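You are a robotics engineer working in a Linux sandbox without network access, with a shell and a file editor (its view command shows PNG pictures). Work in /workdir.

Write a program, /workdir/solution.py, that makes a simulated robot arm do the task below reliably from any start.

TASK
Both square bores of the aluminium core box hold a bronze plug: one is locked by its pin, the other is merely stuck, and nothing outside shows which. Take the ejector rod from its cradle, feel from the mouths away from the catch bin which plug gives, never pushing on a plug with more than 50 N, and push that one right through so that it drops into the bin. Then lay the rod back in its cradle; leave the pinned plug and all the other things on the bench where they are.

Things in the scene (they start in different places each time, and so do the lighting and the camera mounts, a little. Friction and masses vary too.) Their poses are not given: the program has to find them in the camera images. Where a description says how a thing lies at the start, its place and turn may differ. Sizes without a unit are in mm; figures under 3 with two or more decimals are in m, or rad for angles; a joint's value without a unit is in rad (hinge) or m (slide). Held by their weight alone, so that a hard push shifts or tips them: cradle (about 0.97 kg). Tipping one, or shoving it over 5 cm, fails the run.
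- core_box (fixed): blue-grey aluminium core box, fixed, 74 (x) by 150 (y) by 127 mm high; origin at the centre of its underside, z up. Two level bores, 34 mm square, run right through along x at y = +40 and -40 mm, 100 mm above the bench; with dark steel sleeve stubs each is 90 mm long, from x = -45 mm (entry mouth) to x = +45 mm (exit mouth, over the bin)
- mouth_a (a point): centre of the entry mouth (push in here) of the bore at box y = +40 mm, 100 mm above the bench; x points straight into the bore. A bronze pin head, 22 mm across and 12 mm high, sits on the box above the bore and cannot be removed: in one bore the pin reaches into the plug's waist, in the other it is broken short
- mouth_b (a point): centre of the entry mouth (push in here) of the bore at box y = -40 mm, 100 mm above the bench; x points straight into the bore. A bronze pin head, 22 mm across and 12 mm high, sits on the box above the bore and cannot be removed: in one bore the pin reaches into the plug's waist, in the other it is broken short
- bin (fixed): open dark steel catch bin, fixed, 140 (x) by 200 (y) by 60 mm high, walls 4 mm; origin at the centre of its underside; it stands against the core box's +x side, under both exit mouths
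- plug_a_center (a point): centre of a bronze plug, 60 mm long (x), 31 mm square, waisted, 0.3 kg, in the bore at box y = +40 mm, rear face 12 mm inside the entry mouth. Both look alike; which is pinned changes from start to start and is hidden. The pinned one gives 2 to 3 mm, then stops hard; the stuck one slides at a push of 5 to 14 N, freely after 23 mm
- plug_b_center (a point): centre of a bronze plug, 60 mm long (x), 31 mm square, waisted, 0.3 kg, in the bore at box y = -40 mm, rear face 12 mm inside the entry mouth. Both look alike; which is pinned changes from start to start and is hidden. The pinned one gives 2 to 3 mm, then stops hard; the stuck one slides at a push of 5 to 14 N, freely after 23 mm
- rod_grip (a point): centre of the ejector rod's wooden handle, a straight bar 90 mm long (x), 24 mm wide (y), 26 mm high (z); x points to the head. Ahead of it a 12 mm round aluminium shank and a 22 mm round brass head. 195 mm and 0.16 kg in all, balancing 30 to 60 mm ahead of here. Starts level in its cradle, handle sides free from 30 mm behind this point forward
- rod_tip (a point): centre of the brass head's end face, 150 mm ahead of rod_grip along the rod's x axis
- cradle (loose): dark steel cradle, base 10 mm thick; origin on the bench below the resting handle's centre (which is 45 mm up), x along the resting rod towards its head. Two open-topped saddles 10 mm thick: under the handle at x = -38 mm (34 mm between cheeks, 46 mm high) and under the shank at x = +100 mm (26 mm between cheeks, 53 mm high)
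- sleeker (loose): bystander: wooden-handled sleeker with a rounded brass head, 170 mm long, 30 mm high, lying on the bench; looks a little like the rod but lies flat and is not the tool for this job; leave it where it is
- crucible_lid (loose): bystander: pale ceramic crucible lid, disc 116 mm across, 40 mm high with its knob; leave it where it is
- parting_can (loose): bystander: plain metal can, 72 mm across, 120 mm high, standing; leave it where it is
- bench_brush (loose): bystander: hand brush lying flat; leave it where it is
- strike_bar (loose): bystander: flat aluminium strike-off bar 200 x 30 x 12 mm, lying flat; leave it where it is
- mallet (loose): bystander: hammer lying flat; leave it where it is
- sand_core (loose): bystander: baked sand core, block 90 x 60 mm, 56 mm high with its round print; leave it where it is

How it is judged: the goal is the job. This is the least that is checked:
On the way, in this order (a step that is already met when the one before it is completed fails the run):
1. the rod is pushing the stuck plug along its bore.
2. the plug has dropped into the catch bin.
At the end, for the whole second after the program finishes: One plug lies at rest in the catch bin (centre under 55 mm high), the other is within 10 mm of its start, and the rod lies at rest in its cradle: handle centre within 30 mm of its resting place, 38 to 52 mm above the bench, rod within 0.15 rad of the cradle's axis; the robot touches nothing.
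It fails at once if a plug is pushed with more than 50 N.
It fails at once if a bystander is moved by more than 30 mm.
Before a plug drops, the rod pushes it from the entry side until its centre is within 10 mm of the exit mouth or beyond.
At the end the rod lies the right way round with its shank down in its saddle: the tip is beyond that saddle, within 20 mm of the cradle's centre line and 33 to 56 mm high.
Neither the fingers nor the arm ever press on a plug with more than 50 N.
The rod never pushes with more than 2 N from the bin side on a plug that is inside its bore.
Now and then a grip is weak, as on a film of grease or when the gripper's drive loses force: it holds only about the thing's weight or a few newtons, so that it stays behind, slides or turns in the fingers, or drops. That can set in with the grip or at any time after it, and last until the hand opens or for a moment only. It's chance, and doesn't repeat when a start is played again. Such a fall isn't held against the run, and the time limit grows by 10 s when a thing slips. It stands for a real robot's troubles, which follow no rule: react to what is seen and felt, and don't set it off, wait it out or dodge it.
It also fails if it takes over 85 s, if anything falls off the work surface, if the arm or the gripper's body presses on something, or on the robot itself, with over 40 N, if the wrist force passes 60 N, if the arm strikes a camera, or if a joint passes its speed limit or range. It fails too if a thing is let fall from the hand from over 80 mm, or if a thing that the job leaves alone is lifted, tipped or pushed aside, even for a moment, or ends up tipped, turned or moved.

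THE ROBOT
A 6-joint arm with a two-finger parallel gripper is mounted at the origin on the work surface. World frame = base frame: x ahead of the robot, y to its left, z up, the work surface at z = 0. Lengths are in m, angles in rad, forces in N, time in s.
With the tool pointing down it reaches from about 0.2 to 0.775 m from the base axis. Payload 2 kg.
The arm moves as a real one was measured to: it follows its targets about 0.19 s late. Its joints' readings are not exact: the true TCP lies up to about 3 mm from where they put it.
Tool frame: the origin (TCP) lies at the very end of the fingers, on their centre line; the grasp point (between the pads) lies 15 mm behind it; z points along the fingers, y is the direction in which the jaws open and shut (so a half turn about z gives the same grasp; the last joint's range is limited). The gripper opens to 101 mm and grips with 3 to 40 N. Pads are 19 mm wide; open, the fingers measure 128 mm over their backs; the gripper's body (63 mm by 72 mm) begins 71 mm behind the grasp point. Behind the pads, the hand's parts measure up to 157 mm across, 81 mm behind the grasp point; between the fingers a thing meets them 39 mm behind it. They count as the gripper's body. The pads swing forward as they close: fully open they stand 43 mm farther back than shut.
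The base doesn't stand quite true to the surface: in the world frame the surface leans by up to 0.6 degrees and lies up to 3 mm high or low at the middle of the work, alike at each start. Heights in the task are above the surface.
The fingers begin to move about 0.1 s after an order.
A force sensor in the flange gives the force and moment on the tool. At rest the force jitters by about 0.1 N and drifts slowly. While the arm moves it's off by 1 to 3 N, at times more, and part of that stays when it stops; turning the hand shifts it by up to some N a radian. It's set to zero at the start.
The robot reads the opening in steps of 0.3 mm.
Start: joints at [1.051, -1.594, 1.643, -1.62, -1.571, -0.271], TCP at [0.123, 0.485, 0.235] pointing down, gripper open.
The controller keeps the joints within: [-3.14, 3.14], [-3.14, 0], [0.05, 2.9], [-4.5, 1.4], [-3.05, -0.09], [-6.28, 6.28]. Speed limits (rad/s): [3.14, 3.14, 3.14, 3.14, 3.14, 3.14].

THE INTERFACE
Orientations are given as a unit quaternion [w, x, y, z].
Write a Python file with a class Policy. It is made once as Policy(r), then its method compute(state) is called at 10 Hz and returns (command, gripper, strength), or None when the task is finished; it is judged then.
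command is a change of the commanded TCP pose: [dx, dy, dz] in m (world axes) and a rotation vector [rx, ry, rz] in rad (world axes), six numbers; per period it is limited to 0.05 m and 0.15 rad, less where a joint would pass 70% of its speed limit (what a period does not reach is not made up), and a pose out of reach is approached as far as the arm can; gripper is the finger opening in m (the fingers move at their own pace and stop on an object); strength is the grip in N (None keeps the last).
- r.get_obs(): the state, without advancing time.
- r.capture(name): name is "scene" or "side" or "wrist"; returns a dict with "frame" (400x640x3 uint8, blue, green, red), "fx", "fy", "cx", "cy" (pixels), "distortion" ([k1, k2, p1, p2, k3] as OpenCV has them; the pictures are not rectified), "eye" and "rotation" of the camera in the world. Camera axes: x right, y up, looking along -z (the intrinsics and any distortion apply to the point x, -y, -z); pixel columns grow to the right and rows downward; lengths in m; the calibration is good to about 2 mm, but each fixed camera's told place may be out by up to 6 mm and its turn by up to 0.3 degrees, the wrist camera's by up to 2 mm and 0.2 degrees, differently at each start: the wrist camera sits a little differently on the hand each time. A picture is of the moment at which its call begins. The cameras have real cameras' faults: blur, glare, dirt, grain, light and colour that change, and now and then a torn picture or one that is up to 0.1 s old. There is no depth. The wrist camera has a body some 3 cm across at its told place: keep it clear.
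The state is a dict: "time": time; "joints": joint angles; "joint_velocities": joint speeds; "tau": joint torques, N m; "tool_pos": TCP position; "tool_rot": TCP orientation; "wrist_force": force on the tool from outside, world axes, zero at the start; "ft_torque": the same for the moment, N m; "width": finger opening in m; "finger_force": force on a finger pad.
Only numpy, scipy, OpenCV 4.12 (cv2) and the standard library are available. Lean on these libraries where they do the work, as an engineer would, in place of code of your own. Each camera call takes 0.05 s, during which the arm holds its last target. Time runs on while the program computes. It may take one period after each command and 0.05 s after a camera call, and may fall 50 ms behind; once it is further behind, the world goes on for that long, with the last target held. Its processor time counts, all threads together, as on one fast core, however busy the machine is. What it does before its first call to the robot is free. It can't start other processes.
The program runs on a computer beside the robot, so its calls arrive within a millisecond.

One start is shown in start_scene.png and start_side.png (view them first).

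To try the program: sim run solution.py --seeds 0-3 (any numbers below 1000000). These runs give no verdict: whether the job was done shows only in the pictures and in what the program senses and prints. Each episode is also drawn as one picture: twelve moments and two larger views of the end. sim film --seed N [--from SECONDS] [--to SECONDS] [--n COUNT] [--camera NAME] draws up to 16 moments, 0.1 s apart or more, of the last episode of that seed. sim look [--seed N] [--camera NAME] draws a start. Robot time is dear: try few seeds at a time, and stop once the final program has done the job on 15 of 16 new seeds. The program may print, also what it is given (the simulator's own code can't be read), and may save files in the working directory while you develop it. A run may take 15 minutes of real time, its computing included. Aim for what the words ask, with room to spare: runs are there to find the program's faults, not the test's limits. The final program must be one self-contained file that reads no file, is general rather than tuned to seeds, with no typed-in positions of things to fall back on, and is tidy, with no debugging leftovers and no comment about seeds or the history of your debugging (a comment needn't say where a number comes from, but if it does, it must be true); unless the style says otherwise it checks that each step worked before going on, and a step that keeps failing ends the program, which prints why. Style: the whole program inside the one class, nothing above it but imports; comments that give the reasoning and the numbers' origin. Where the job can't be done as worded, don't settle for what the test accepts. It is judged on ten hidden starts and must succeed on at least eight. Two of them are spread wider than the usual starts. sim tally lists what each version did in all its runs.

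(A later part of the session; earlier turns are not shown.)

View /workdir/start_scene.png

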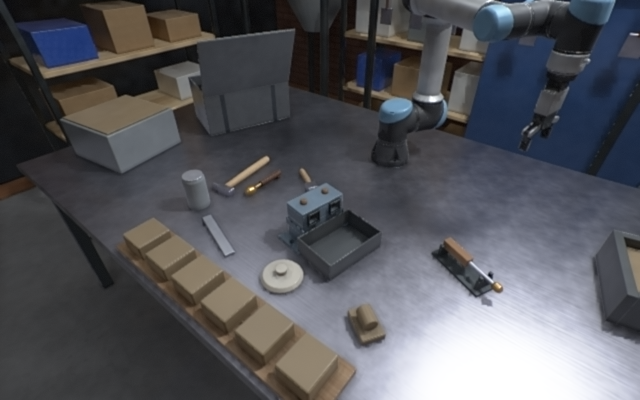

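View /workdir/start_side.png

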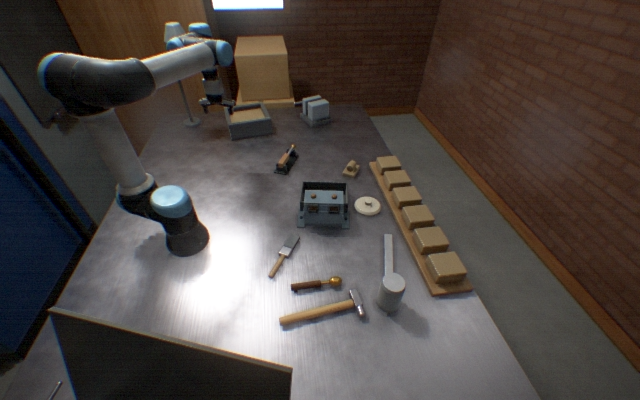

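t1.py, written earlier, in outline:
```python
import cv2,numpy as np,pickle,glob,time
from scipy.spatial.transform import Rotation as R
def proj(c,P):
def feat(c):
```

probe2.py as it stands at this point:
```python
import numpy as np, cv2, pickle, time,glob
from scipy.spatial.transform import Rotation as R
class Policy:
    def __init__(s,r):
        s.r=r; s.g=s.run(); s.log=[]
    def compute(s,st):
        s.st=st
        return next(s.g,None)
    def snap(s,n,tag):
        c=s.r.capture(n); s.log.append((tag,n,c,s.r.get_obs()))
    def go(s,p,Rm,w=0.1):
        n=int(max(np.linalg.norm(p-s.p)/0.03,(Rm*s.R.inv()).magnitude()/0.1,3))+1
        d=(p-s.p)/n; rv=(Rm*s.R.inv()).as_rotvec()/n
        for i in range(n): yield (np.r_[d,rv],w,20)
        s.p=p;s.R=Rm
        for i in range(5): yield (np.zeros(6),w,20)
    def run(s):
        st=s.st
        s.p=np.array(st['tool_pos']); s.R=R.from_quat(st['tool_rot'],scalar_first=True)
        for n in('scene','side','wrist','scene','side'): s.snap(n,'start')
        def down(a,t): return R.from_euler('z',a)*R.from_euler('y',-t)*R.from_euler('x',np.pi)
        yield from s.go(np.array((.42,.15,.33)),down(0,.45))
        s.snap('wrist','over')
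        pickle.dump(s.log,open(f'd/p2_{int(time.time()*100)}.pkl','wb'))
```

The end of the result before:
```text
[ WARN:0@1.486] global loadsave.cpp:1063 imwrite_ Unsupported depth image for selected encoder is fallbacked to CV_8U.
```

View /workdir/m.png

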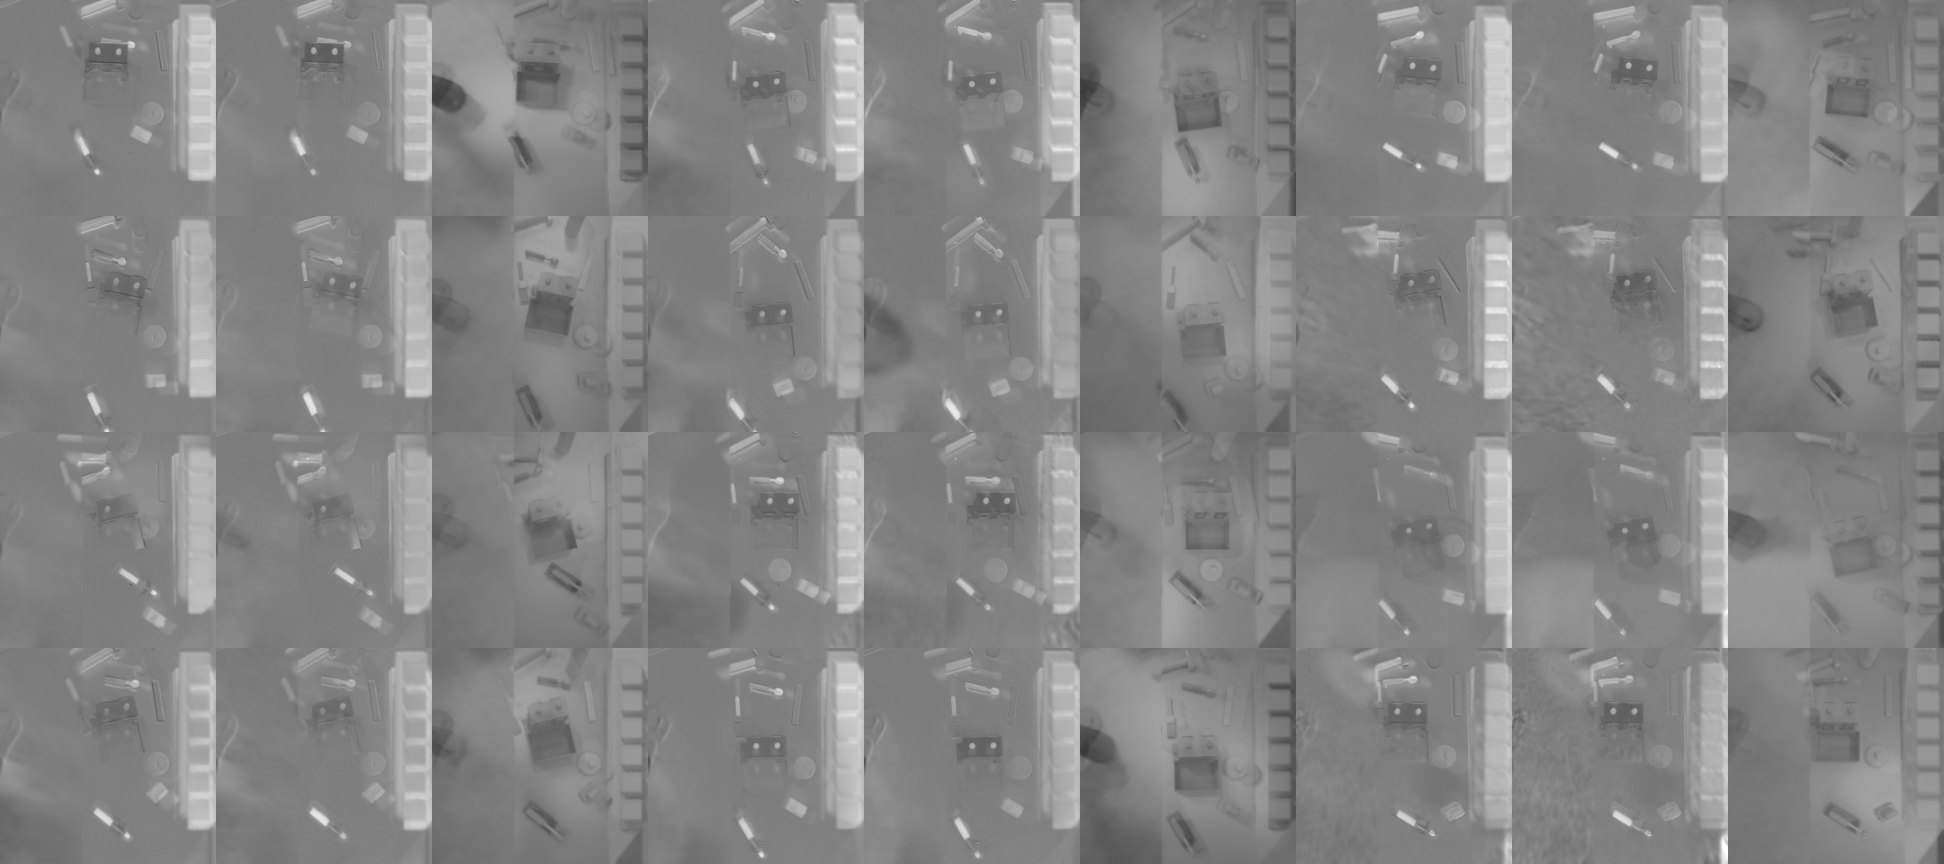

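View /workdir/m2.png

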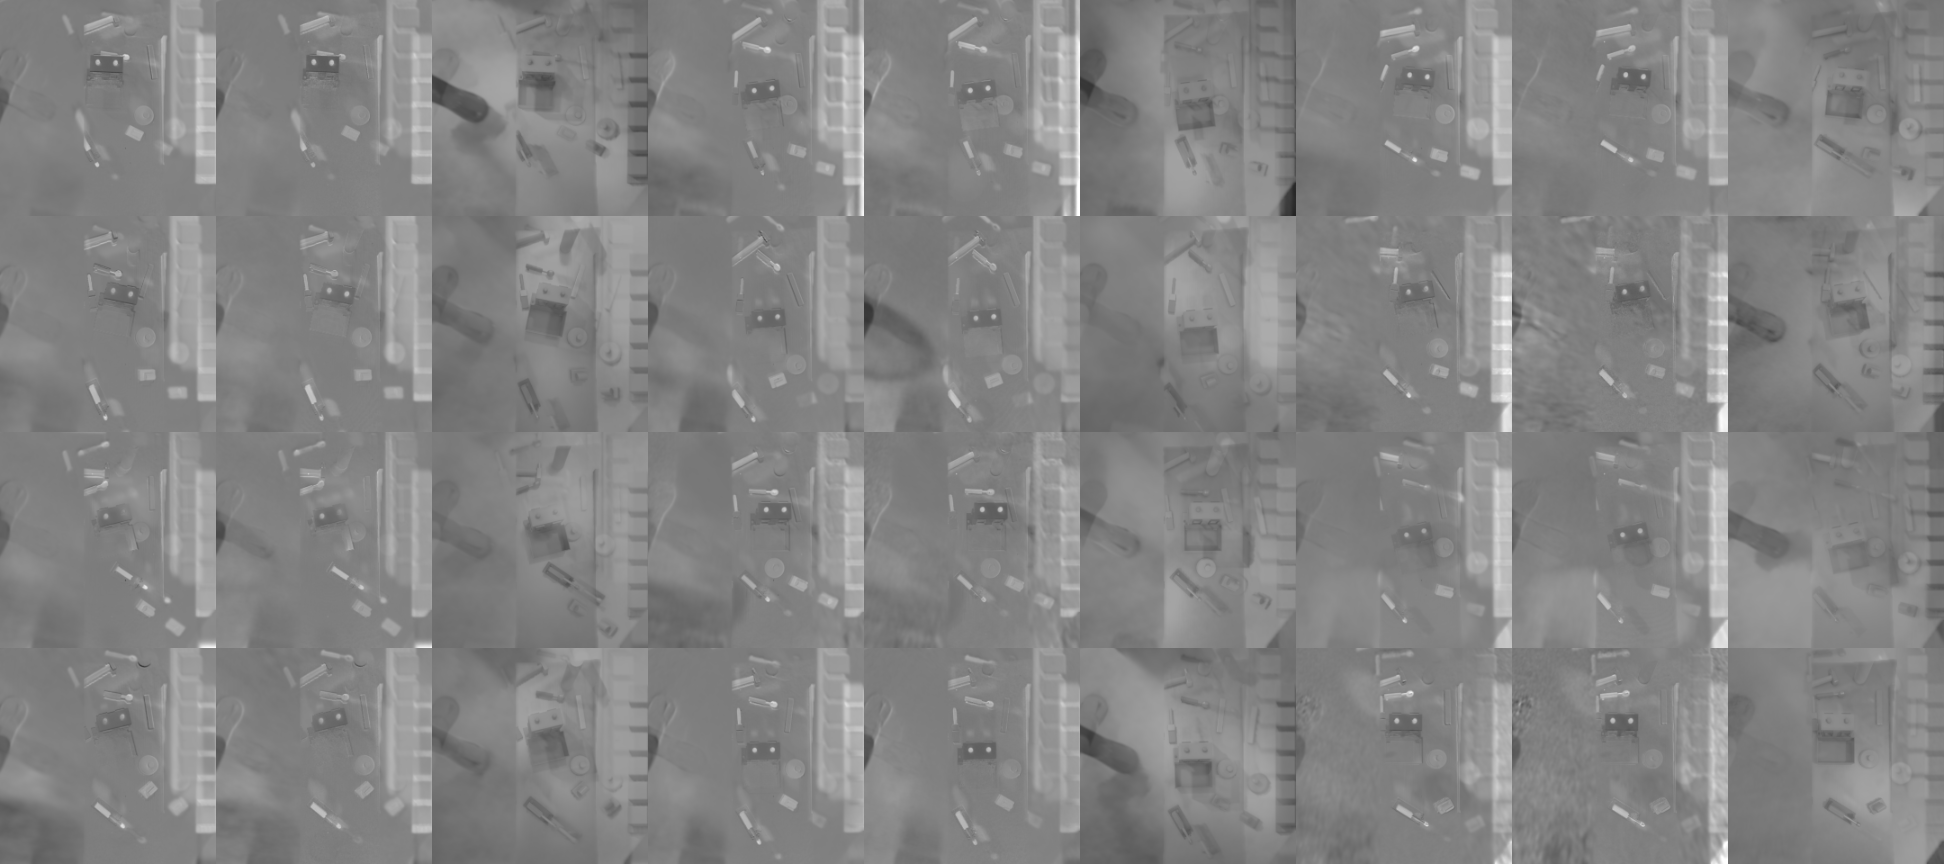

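```bash
cd /workdir; cat > t2.py <<'E'
from t1 import *
def tmpl(kind,res=.004):
    if kind=='rod':
        x,y=np.meshgrid(np.arange(-.074,.176,.001),np.arange(-.036,.036,.001)+.0005)
        t=((abs(x)<.045)&(abs(y)<.013))*1.+((abs(x-.138)<.012)&(abs(y)<.011))*1.
    else:
        x,y=np.meshgrid(np.arange(-.052,.052,.001)+.0005,np.arange(-.088,.088,.001)+.0005)
        t=((abs(x)<.037)&(abs(y)<.075))*-1.+(np.hypot(x,abs(y)-.04)<.011)*2.5
    t=cv2.GaussianBlur(t.astype(np.float32),(0,0),3)
    return t[2::4,2::4].copy(),np.array([x[2,2],y[2,2]])
def search(m,kind,cx,cy,res=.004):
    t,o=tmpl(kind);n=len(m);c=(n-1)/2;out=[]
    for a in np.radians(np.arange(0,360 if kind=='rod' else 180,5)):
        Rm=np.array([[np.cos(a),-np.sin(a)],[np.sin(a),np.cos(a)]])
        M=np.c_[Rm,c-Rm@[c,c]]
        w=cv2.warpAffine(m,M,(n,n),flags=cv2.INTER_LINEAR|cv2.WARP_INVERSE_MAP)
        cc=cv2.matchTemplate(w,t-t.mean(),cv2.TM_CCORR)/t.size/t.std()
        h,wd=t.shape
        mu=cv2.boxFilter(w,-1,(wd,h),anchor=(0,0));v=cv2.boxFilter(w*w,-1,(wd,h),anchor=(0,0))-mu*mu
        s=cc/np.sqrt(v[:cc.shape[0],:cc.shape[1]]+.02**2)
        for _ in range(3):
            _,mx,_,loc=cv2.minMaxLoc(s)
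            p=Rm@((np.array(loc)-c)*res-o)+[cx,cy]
            out.append((mx,*p,a)); cv2.circle(s,loc,20,-1,-1)
    out.sort(reverse=True);keep=[]
    for q in out:
        if all(np.hypot(q[1]-k[1],q[2]-k[2])>.05 for k in keep): keep.append(q)
        if len(keep)==3:break
    return np.array(keep)
def coarse(views):
    r=[]
    for kind,z in(('rod',.052),('box',.13)):
        t=top(views,z,.48,.12,280)
        r.append(search((t[...,0]+.5*t[...,1]).copy(),kind,.48,.12))
    return r
if __name__=='__main__':
  np.set_printoptions(precision=3,suppress=True,linewidth=200)
  for f in sorted(glob.glob('d/p2*')):
    L=pickle.load(open(f,'rb'));t0=time.process_time()
    for sel in((0,1,5),(0,1)):
      r=coarse([(L[i][1],L[i][2]) for i in sel])
      print(r[0][0],r[0][1],'|',r[1][0],r[1][1,0].round(2),round(time.process_time()-t0,2))
E
python3 t2.py
```

```text
[0.928 0.365 0.249 1.047] [ 0.781  0.293 -0.231  1.222] | [ 0.676  0.473 -0.118  1.658] 0.52 0.85
[0.867 0.369 0.247 1.047] [ 0.788  0.293 -0.231  1.222] | [ 0.709  0.482 -0.121  1.658] 0.48 1.62
[0.938 0.47  0.286 1.134] [ 0.786  0.382 -0.087  1.658] | [0.762 0.512 0.    1.396] 0.52 0.89
[0.843 0.466 0.288 1.134] [ 0.687  0.426 -0.414  5.672] | [0.64  0.51  0.    1.484] 0.48 1.72
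[0.954 0.432 0.272 0.524] [ 0.804  0.385 -0.121  1.92 ] | [ 0.727  0.544 -0.06   1.658] 0.52 0.96
[0.883 0.433 0.277 0.524] [ 0.686  0.509 -0.418  6.109] | [ 0.642  0.548 -0.059  1.658] 0.45 1.68
[0.925 0.417 0.438 1.134] [ 0.698  0.395 -0.155  1.396] | [ 0.687  0.541 -0.061  1.745] 0.54 0.91
[0.805 0.421 0.437 1.134] [ 0.695  0.527 -0.265  0.262] | [ 0.687  0.545 -0.06   1.745] 0.48 1.66
[0.881 0.393 0.462 0.96 ] [ 0.622  0.41  -0.133  1.658] | [0.819 0.539 0.05  1.484] 0.51 1.02
[0.796 0.398 0.463 0.96 ] [ 0.674  0.386 -0.36   2.531] | [0.731 0.543 0.05  1.484] 0.45 1.77
[0.922 0.417 0.35  0.785] [ 0.699  0.443 -0.19   1.833] | [ 0.695  0.54  -0.07   1.396] 0.52 0.62
[0.806 0.422 0.349 0.873] [ 0.632  0.419 -0.396  0.087] | [ 0.553  0.526 -0.026  2.618] 0.47 1.17
[0.949 0.575 0.239 0.611] [ 0.781  0.308 -0.373  0.087] | [ 0.614  0.511 -0.032  1.396] 0.52 0.58
[0.891 0.576 0.245 0.611] [ 0.711  0.3   -0.373  3.229] | [ 0.631  0.514 -0.034  1.309] 0.52 1.03
[0.938 0.451 0.288 0.785] [ 0.783  0.378 -0.13   1.484] | [ 0.721  0.565 -0.053  1.571] 0.54 0.53
[0.87  0.451 0.288 0.785] [ 0.693  0.417 -0.416  5.847] | [ 0.615  0.568 -0.05   1.658] 0.45 1.0
[0.922 0.404 0.39  0.873] [ 0.67   0.523 -0.238  3.491] | [0.691 0.533 0.052 1.309] 0.6 0.57
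[ 0.73   0.418 -0.115  4.538] [ 0.678  0.652 -0.196  3.491] | [0.672 0.534 0.057 1.396] 0.46 1.12
[0.935 0.46  0.353 0.698] [ 0.794  0.32  -0.213  4.276] | [ 0.708  0.505 -0.084  1.396] 0.54 0.74
[0.813 0.457 0.356 0.698] [ 0.795  0.32  -0.213  4.276] | [ 0.666  0.509 -0.085  1.396] 0.47 1.23
[0.93  0.438 0.405 1.047] [ 0.771  0.312 -0.377  2.88 ] | [0.811 0.512 0.055 1.571] 0.53 0.52
[0.872 0.438 0.405 1.047] [ 0.718  0.4   -0.21   1.571] | [0.769 0.514 0.048 1.484] 0.47 1.15
[0.925 0.491 0.361 0.524] [ 0.671  0.787 -0.266  4.712] | [ 0.719  0.488 -0.077  1.571] 0.59 0.7
[0.838 0.487 0.359 0.524] [ 0.661  0.42  -0.407  6.021] | [ 0.522  0.488 -0.077  1.571] 0.47 1.25
```

```bash
cd /workdir; python3 - <<'E'
s=open('t1.py').read().split("if __name__")[0]+open('t2.py').read().split("if __name__")[0].replace('from t1 import *','')
p=open('probe2.py').read().split("        pickle.dump")[0]
p+='''        r=coarse([(s.log[i][1],s.log[i][2]) for i in (0,1,5)])
        rod=r[0][0];box=r[1][0];print(rod,box)
        def at(o,x,y,z): return R.from_euler('z',o[3]).apply([x,y,z])+[o[1],o[2],0]
        for i,(x,y,z,t) in enumerate([(.03,.1,.16,.52),(.03,0,.12,.52),(.03,0,.07,.52)]):
            yield from s.go(at(rod,x,y,z),down(rod[3],t)); s.snap('wrist',f'rod{i}')
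        yield from s.go(at(rod,0,0,.25),down(rod[3],t))
        for i,(x,y,z,t) in enumerate([(-.02,0,.24,.52),(-.19,0,.2,.52),(-.19,.04,.1,.52),(-.15,-.04,.1,.52)]):
            yield from s.go(at(box,x,y,z),down(box[3],t)); s.snap('wrist',f'box{i}'); print(s.st['joints'])
        s.snap('side','end');s.snap('scene','end')
        pickle.dump((s.log,rod,box),open(f'd/p3_{int(time.time()*100)}.pkl','wb'))
'''
open('probe3.py','w').write(s+p)
E
sim run probe3.py --seeds 12,16 ; python3 -c "
import cv2,numpy as np,pickle,glob
for j,f in enumerate(sorted(glob.glob('d/p3*'))):
  L=pickle.load(open(f,'rb'))[0]
  ims=[l[2]['frame'] for l in L[6:15]]
  cv2.imwrite(f'm{j}.png',np.vstack([np.hstack(ims[i:i+3]) for i in range(0,9,3)]))"
```

View /workdir/m0.png

View /workdir/m1.png

```text
seed 12: ran (14.52 s, 0.27 s of it while the program computed)
  peaks (forces smoothed over 0.04 s; joint_speed as a share of its limit): {'wrist_N': 1.65, 'joint_speed': 0.38}
  printed:
    [0.92541641 0.41716804 0.43838404 1.13446401] [ 0.68718243  0.5407997  -0.06068729  1.74532925]
    [-0.618444 -1.276752  1.283436 -1.19034  -1.214424 -2.433672]
    [-0.783048 -0.98658   0.949944 -1.096176 -1.28076  -2.59326 ]
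    [-0.83052  -1.032012  1.275492 -1.363932 -1.301184 -2.637924]
    [-0.705708 -0.957288  1.16466  -1.362468 -1.248792 -2.519604]
seed 16: ran (14.42 s, 0.28 s of it while the program computed)
  peaks (forces smoothed over 0.04 s; joint_speed as a share of its limit): {'wrist_N': 1.6, 'joint_speed': 0.37}
  printed:
    [0.88110775 0.39279941 0.46183667 0.95993109] [0.81925327 0.53863301 0.0501239  1.48352986]
    [-0.503112 -1.48956   1.578168 -1.432392 -1.098852 -2.040792]
    [-0.76776  -1.347888  1.486344 -1.363512 -1.17426  -2.321316]
    [-0.81456  -1.367256  1.770636 -1.610352 -1.19052  -2.368824]
    [-0.673524 -1.239672  1.619436 -1.643736 -1.14408  -2.224104]
seed 12 drawn, picture: /workdir/pics/film_15_12.png
seed 16 drawn, picture: /workdir/pics/film_15_16.png
2 run
```

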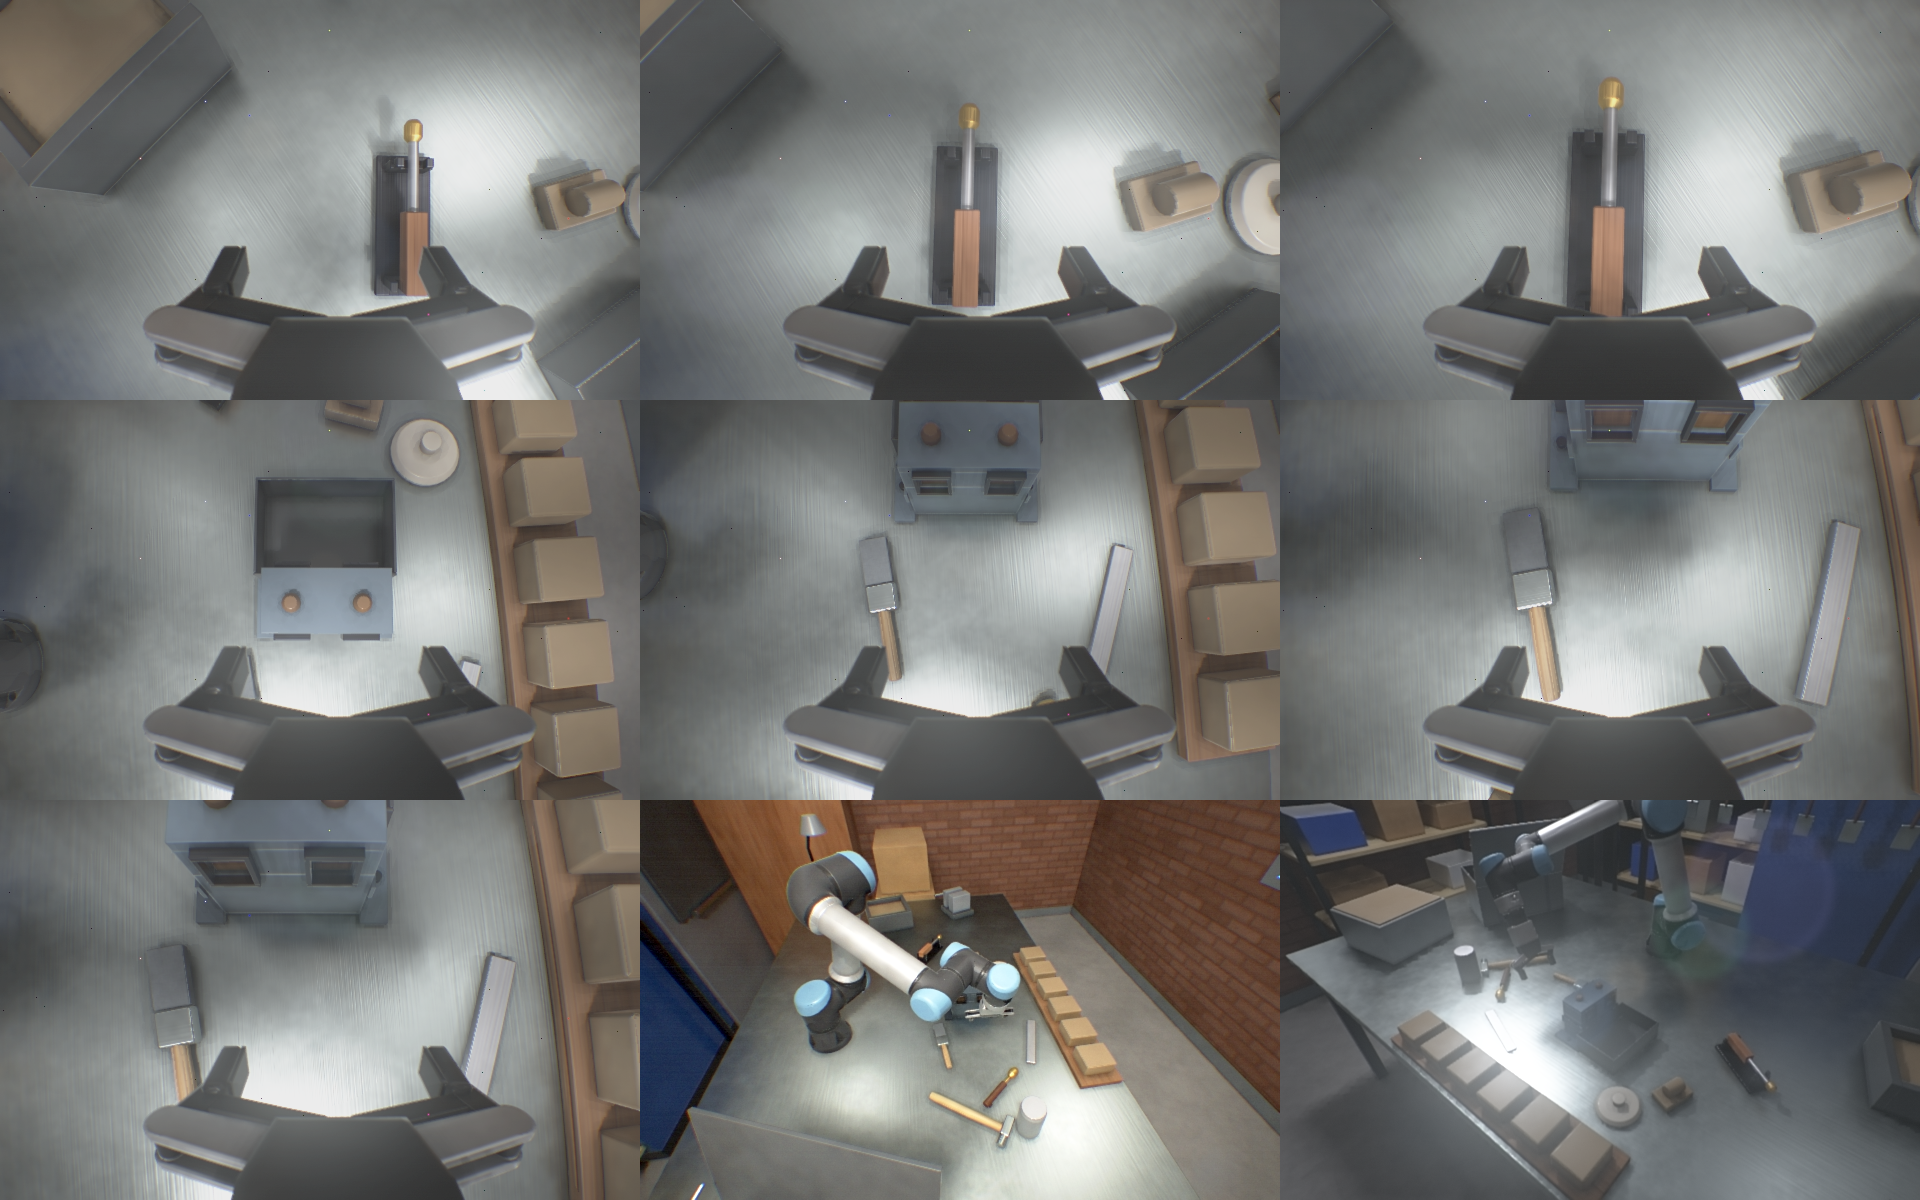

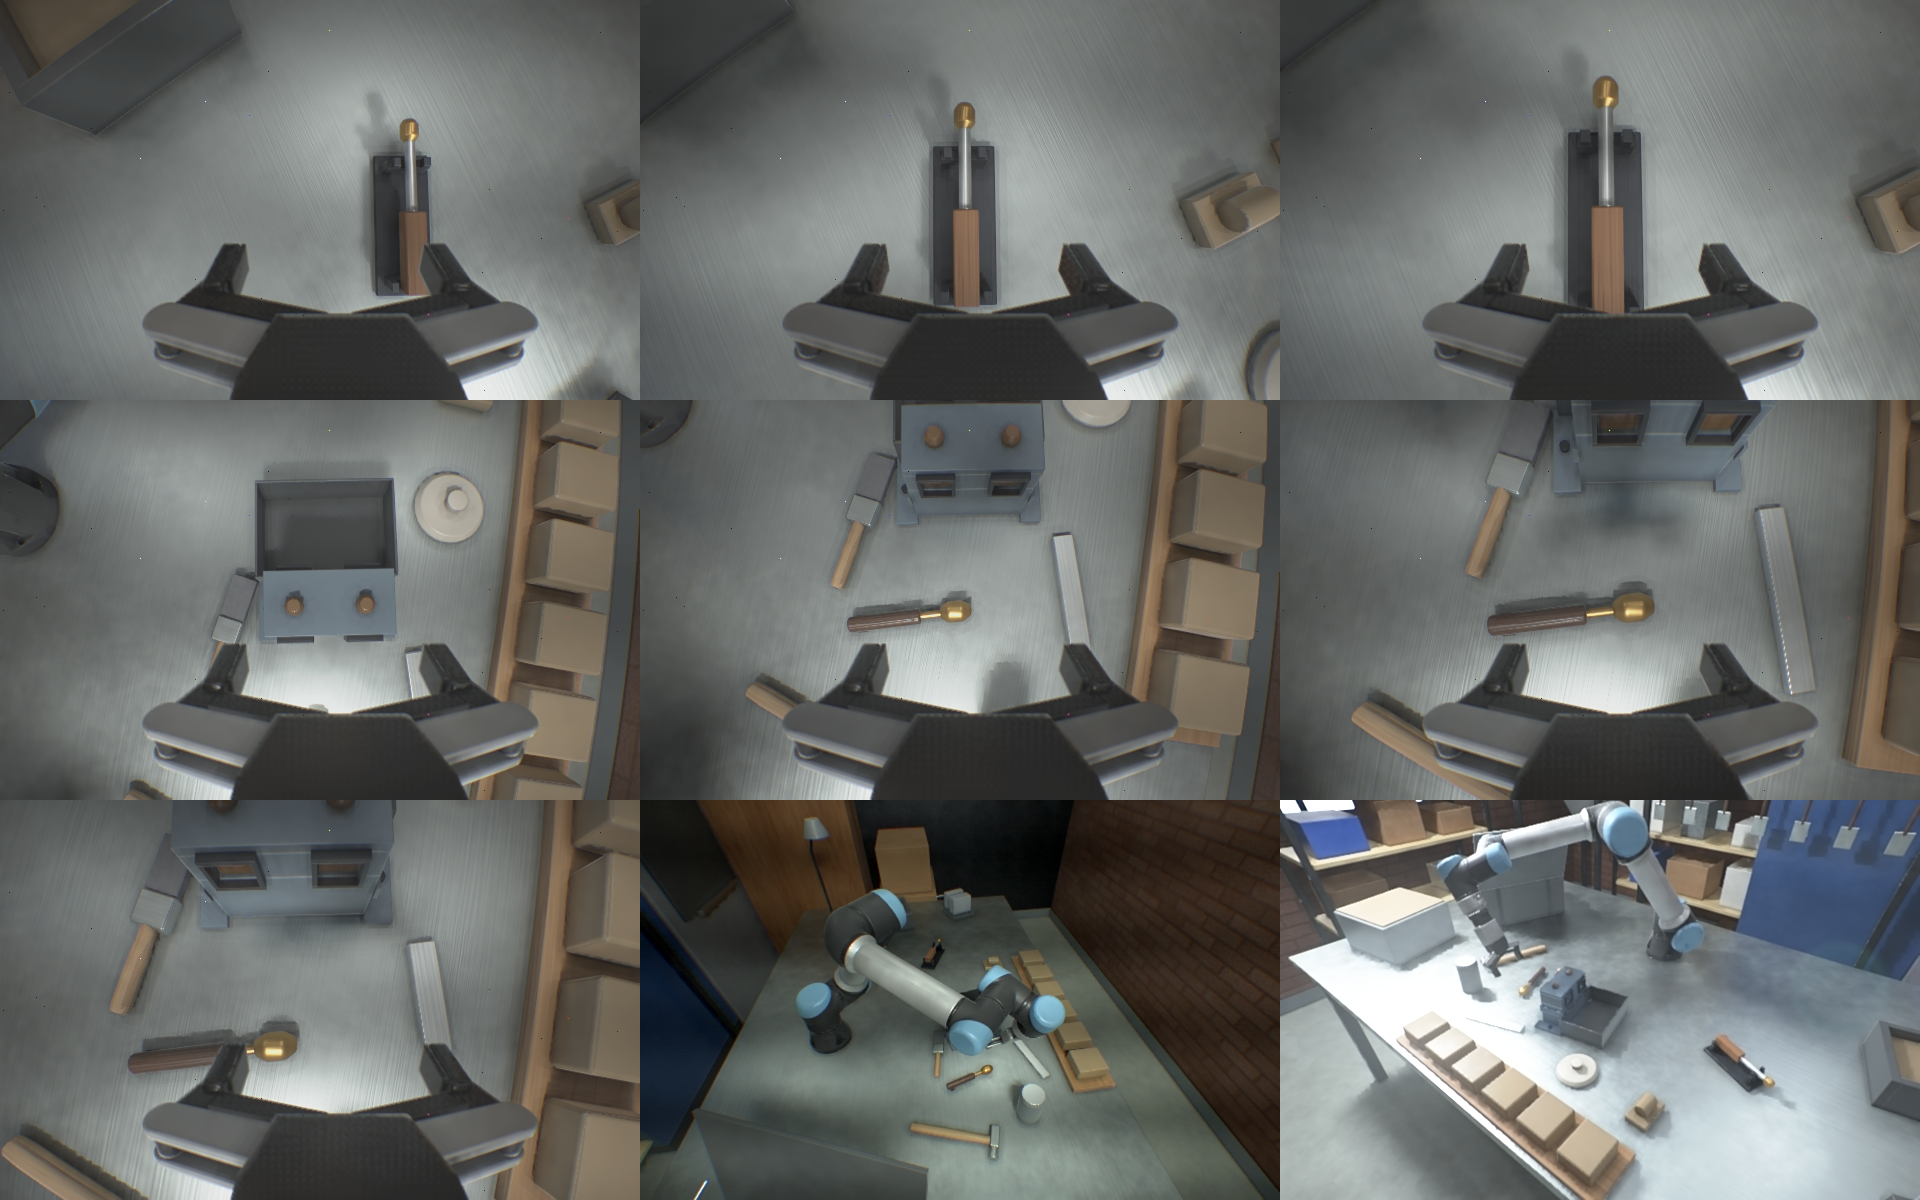

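```bash
cd /workdir; cat > t3.py <<'E'
from t1 import *
out=[]
for f in sorted(glob.glob('d/p3*')):
    L,rod,box=pickle.load(open(f,'rb'));V={l[0]:l[2] for l in L}
    def rect(c,o,org,u,v,nu,nv):
        a,b=np.meshgrid(np.arange(nu)*.00025,np.arange(nv)*.00025)
        P=np.array(org)+a[...,None]*u+b[...,None]*v
        P=P@R.from_euler('z',o[3]).as_matrix().T+[o[1],o[2],0]
        im=cv2.remap(c['frame'],proj(c,P).astype(np.float32),None,cv2.INTER_CUBIC)
        im=(255*(im/255.)**.7).astype(np.uint8)
        im[::40,::4]=(0,255,0);im[::4,::40]=(0,255,0)
        return im
    out.append(np.vstack([rect(V['rod2'],rod,(-.07,-.04,.045),[1,0,0],[0,1,0],960,320),rect(V['rod1'],rod,(-.07,-.05,.01),[1,0,0],[0,1,0],960,400),
      rect(V['box3'],box,(-.045,.12,.15),[0,-1,0],[0,0,-1],960,400),rect(V['box0'],box,(-.06,.12,.127),[0,-1,0],[1,0,0],960,480)]))
cv2.imwrite('m.png',np.hstack(out))
E
python3 t3.py
```

View /workdir/m.png

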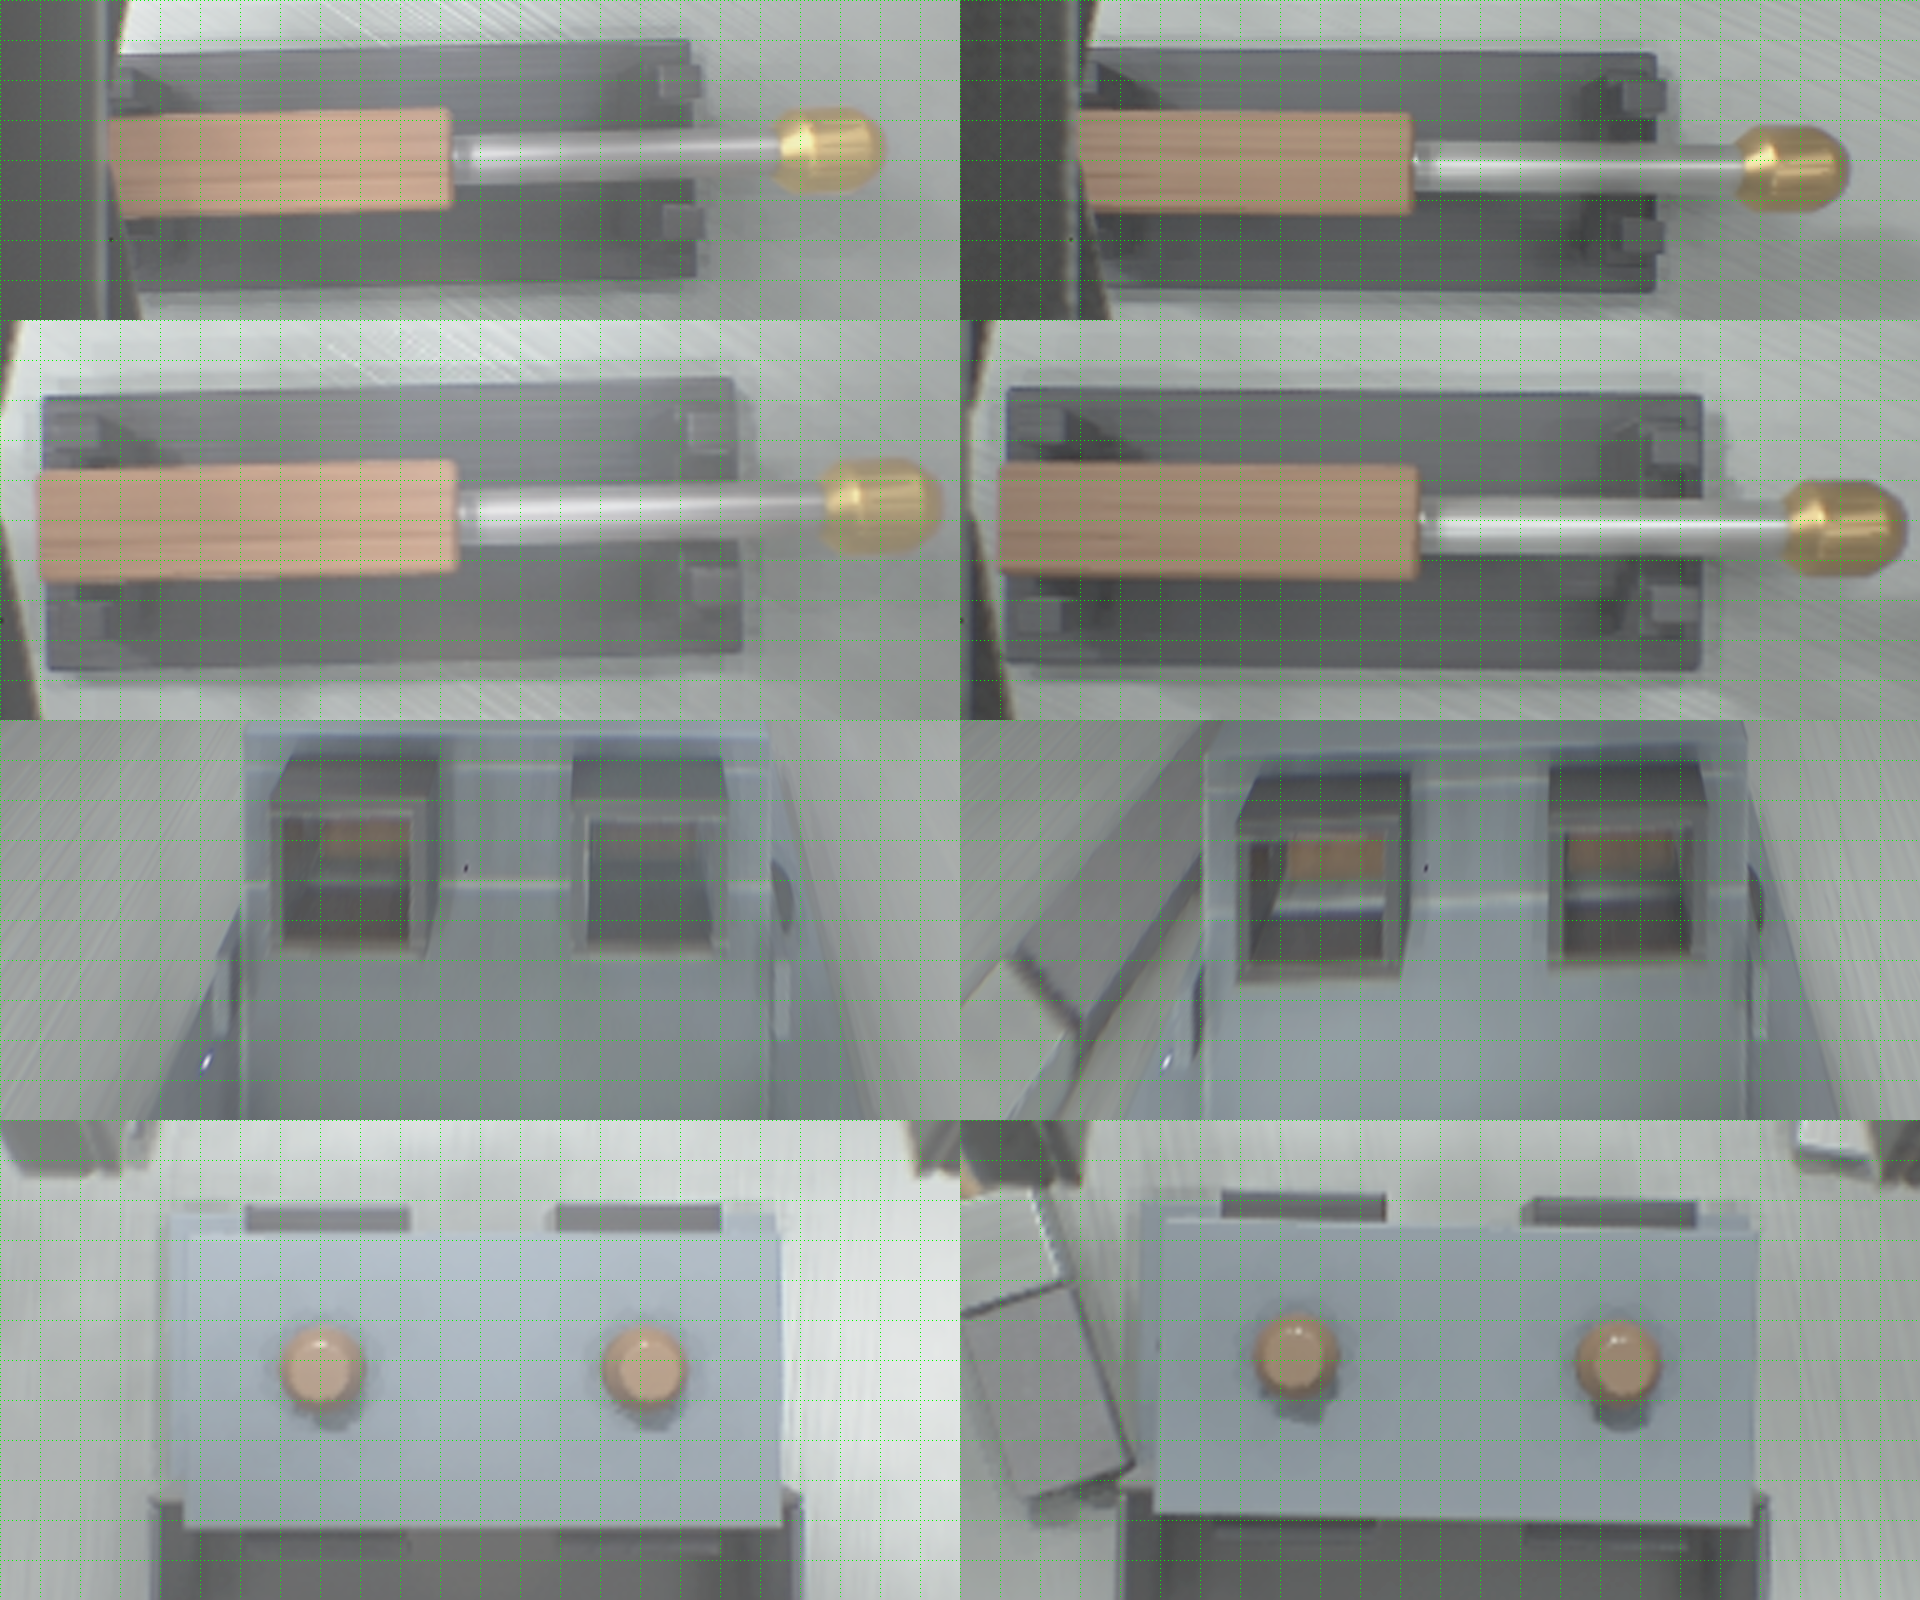

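```bash
cd /workdir; cat > ik.py <<'E'
import numpy as np
from scipy.spatial.transform import Rotation as R
from scipy.optimize import least_squares
d=[.1625,0,0,.1333,.0997,.0996];a=[0,-.425,-.3922,0,0,0];al=[np.pi/2,0,0,np.pi/2,-np.pi/2,0]
def fk(q):
    T=np.diag([-1.,-1,1,1]);o=[]
    for i in range(6):
        c,s,ca,sa=np.cos(q[i]),np.sin(q[i]),np.cos(al[i]),np.sin(al[i])
        T=T@np.array([[c,-s*ca,s*sa,a[i]*c],[s,c*ca,-c*sa,a[i]*s],[0,sa,ca,d[i]],[0,0,0,1]]);o.append(T[:3,3])
    return T,o
q0=np.array([ 1.050696, -1.5939  ,  1.6434  , -1.6203  , -1.5708  , -0.271296])
T,_=fk(q0);T0=np.eye(4);T0[:3,:3]=R.from_quat([0,.789381,.613903,0],scalar_first=True).as_matrix();T0[:3,3]=[.12311,.4846,.235]
X=np.linalg.inv(T)@T0;print(X.round(3))
def ik(p,Rm):
    def f(q):
        T=fk(q)[0]@X;return np.r_[T[:3,3]-p,.2*(R.from_matrix(T[:3,:3])*Rm.inv()).as_rotvec()]
    r=least_squares(f,[-.6,-1.3,1.4,-1.5,-1.3,-2.3] if p[1]<0 else [.4,-1.7,2,-2,-1.5,-.5]);return r.x.round(2),round(np.linalg.norm(r.fun),4)
def down(a,t): return R.from_euler('z',a)*R.from_euler('y',-t)*R.from_euler('x',np.pi)
for lean in(0,.35,.52,.7):
  for b in[(.565,-.12,1.85),(.59,-.15,1.95),(.6,-.16,2.1),(.62,-.18,1.6)]:
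    print(lean,b,[ik(R.from_euler('z',b[2]).apply([-.18,-.04,z])+[b[0],b[1],0],down(b[2],lean)) for z in(.09,.18)])
  for b in[(.33,.2,.3),(.33,.2,1.2),(.25,.2,.6),(.58,.5,1.3)]:
    print(lean,'c',b,ik(np.array([b[0],b[1],.03]),down(b[2],lean)))
E
python3 ik.py
```

```text
[[ 0.     1.    -0.    -0.001]
 [-1.     0.     0.    -0.   ]
 [ 0.     0.     1.     0.233]
 [ 0.     0.     0.     1.   ]]
0 (0.565, -0.12, 1.85) [(array([-0.6 , -1.02,  1.29, -1.84, -1.57, -2.45]), np.float64(0.0)), (array([-0.6 , -1.06,  1.11, -1.62, -1.57, -2.45]), np.float64(0.0))]
0 (0.59, -0.15, 1.95) [(array([-0.59, -0.91,  1.1 , -1.76, -1.57, -2.54]), np.float64(0.0)), (array([-0.59, -0.93,  0.91, -1.55, -1.57, -2.54]), np.float64(0.0))]
0 (0.6, -0.16, 2.1) [(array([-0.56, -0.84,  0.98, -1.71, -1.57, -2.66]), np.float64(0.0)), (array([-0.56, -0.85,  0.76, -1.49, -1.57, -2.66]), np.float64(0.0))]
0 (0.62, -0.18, 1.6) [(array([-0.67, -0.91,  1.11, -1.76, -1.57, -2.27]), np.float64(0.0)), (array([-0.67, -0.93,  0.91, -1.55, -1.57, -2.27]), np.float64(0.0))]
0 c (0.33, 0.2, 0.3) (array([ 0.19, -1.72,  2.31, -2.17, -1.57, -0.11]), np.float64(0.0))
0 c (0.33, 0.2, 1.2) (array([ 0.19, -1.72,  2.31, -2.17, -1.57, -1.01]), np.float64(0.0))
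0 c (0.25, 0.2, 0.6) (array([ 0.24, -1.93,  2.45, -2.1 , -1.57, -0.36]), np.float64(0.0))
0 c (0.58, 0.5, 1.3) (array([ 0.54, -0.85,  1.16, -1.88, -1.57, -0.76]), np.float64(0.0))
0.35 (0.565, -0.12, 1.85) [(array([-0.69, -0.81,  0.91, -1.38, -1.38, -2.57]), np.float64(0.0)), (array([-0.69, -0.81,  0.68, -1.15, -1.38, -2.57]), np.float64(0.0))]
0.35 (0.59, -0.15, 1.95) [(array([-0.67, -0.62,  0.57, -1.21, -1.4 , -2.64]), np.float64(0.0)), (array([-0.67, -0.46, -0.  , -0.82, -1.4 , -2.64]), np.float64(0.0015))]
0.35 (0.6, -0.16, 2.1) [(array([-0.62, -0.34, -0.  , -0.91, -1.43, -2.74]), np.float64(0.0007)), (array([-0.63, -0.45, -0.  , -0.87, -1.41, -2.74]), np.float64(0.0186))]
0.35 (0.62, -0.18, 1.6) [(array([-0.78, -0.72,  0.75, -1.35, -1.33, -2.41]), np.float64(0.0)), (array([-0.78, -0.68,  0.46, -1.09, -1.33, -2.41]), np.float64(0.0))]
0.35 c (0.33, 0.2, 0.3) (array([ 0.14, -1.94,  2.63, -2.61, -1.52, -0.15]), np.float64(0.0))
0.35 c (0.33, 0.2, 1.2) (array([-0.14, -1.92,  2.54, -2.27, -1.23, -1.33]), np.float64(0.0))
0.35 c (0.25, 0.2, 0.6) (array([ 0.01, -2.36,  2.75, -2.25, -1.38, -0.56]), np.float64(0.0))
0.35 c (0.58, 0.5, 1.3) (array([ 0.42, -1.01,  1.55, -2.34, -1.3 , -0.85]), np.float64(0.0))
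0.52 (0.565, -0.12, 1.85) [(array([-0.72, -0.67,  0.67, -1.13, -1.3 , -2.64]), np.float64(0.0)), (array([-0.72, -0.61,  0.33, -0.84, -1.3 , -2.64]), np.float64(0.0))]
0.52 (0.59, -0.15, 1.95) [(array([-0.7 , -0.33, -0.  , -0.8 , -1.33, -2.7 ]), np.float64(0.0046)), (array([-0.71, -0.44,  0.  , -0.75, -1.31, -2.69]), np.float64(0.0222))]
0.52 (0.6, -0.16, 2.1) [(array([-0.65, -0.33,  0.  , -0.86, -1.35, -2.78]), np.float64(0.0243)), (array([-0.66, -0.44,  0.  , -0.82, -1.33, -2.77]), np.float64(0.0417))]
0.52 (0.62, -0.18, 1.6) [(array([-0.82, -0.57,  0.5 , -1.1 , -1.24, -2.49]), np.float64(0.0)), (array([-0.82, -0.44, -0.  , -0.75, -1.23, -2.49]), np.float64(0.0042))]
0.52 c (0.33, 0.2, 0.3) (array([ 0.1 , -2.  ,  2.79, -2.87, -1.47, -0.18]), np.float64(0.0))
0.52 c (0.33, 0.2, 1.2) (array([-0.34, -2.  ,  2.63, -2.22, -1.05, -1.54]), np.float64(0.0))
0.52 c (0.25, 0.2, 0.6) (array([-0.28, -2.84,  2.85, -1.93, -1.18, -0.81]), np.float64(0.0))
0.52 c (0.58, 0.5, 1.3) (array([ 0.35, -1.04,  1.7 , -2.56, -1.16, -0.88]), np.float64(0.0))
0.7 (0.565, -0.12, 1.85) [(array([-0.76, -0.43,  0.28, -0.79, -1.24, -2.72]), np.float64(0.0)), (array([-0.77, -0.42,  0.  , -0.58, -1.22, -2.71]), np.float64(0.0131))]
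0.7 (0.59, -0.15, 1.95) [(array([-0.74, -0.3 ,  0.  , -0.73, -1.24, -2.75]), np.float64(0.0268)), (array([-0.75, -0.42,  0.  , -0.68, -1.21, -2.74]), np.float64(0.0436))]
0.7 (0.6, -0.16, 2.1) [(array([-0.69, -0.31,  0.  , -0.79, -1.27, -2.82]), np.float64(0.0488)), (array([-0.7 , -0.42, -0.  , -0.75, -1.25, -2.81]), np.float64(0.0655))]
0.7 (0.62, -0.18, 1.6) [(array([-0.86, -0.29,  0.  , -0.71, -1.15, -2.58]), np.float64(0.0038)), (array([-0.87, -0.41, -0.  , -0.66, -1.12, -2.56]), np.float64(0.0199))]
0.7 c (0.33, 0.2, 0.3) (array([ 0.02, -1.92,  2.97, -3.3 , -1.39, -0.22]), np.float64(0.0))
0.7 c (0.33, 0.2, 1.2) (array([-0.56, -2.04,  2.7 , -2.08, -0.89, -1.81]), np.float64(0.0))
0.7 c (0.25, 0.2, 0.6) (array([-0.73, -1.1 ,  3.5 , -4.17, -0.96, -1.26]), np.float64(0.0158))
0.7 c (0.58, 0.5, 1.3) (array([ 0.29, -1.02,  1.83, -2.79, -0.99, -0.89]), np.float64(0.0))
```

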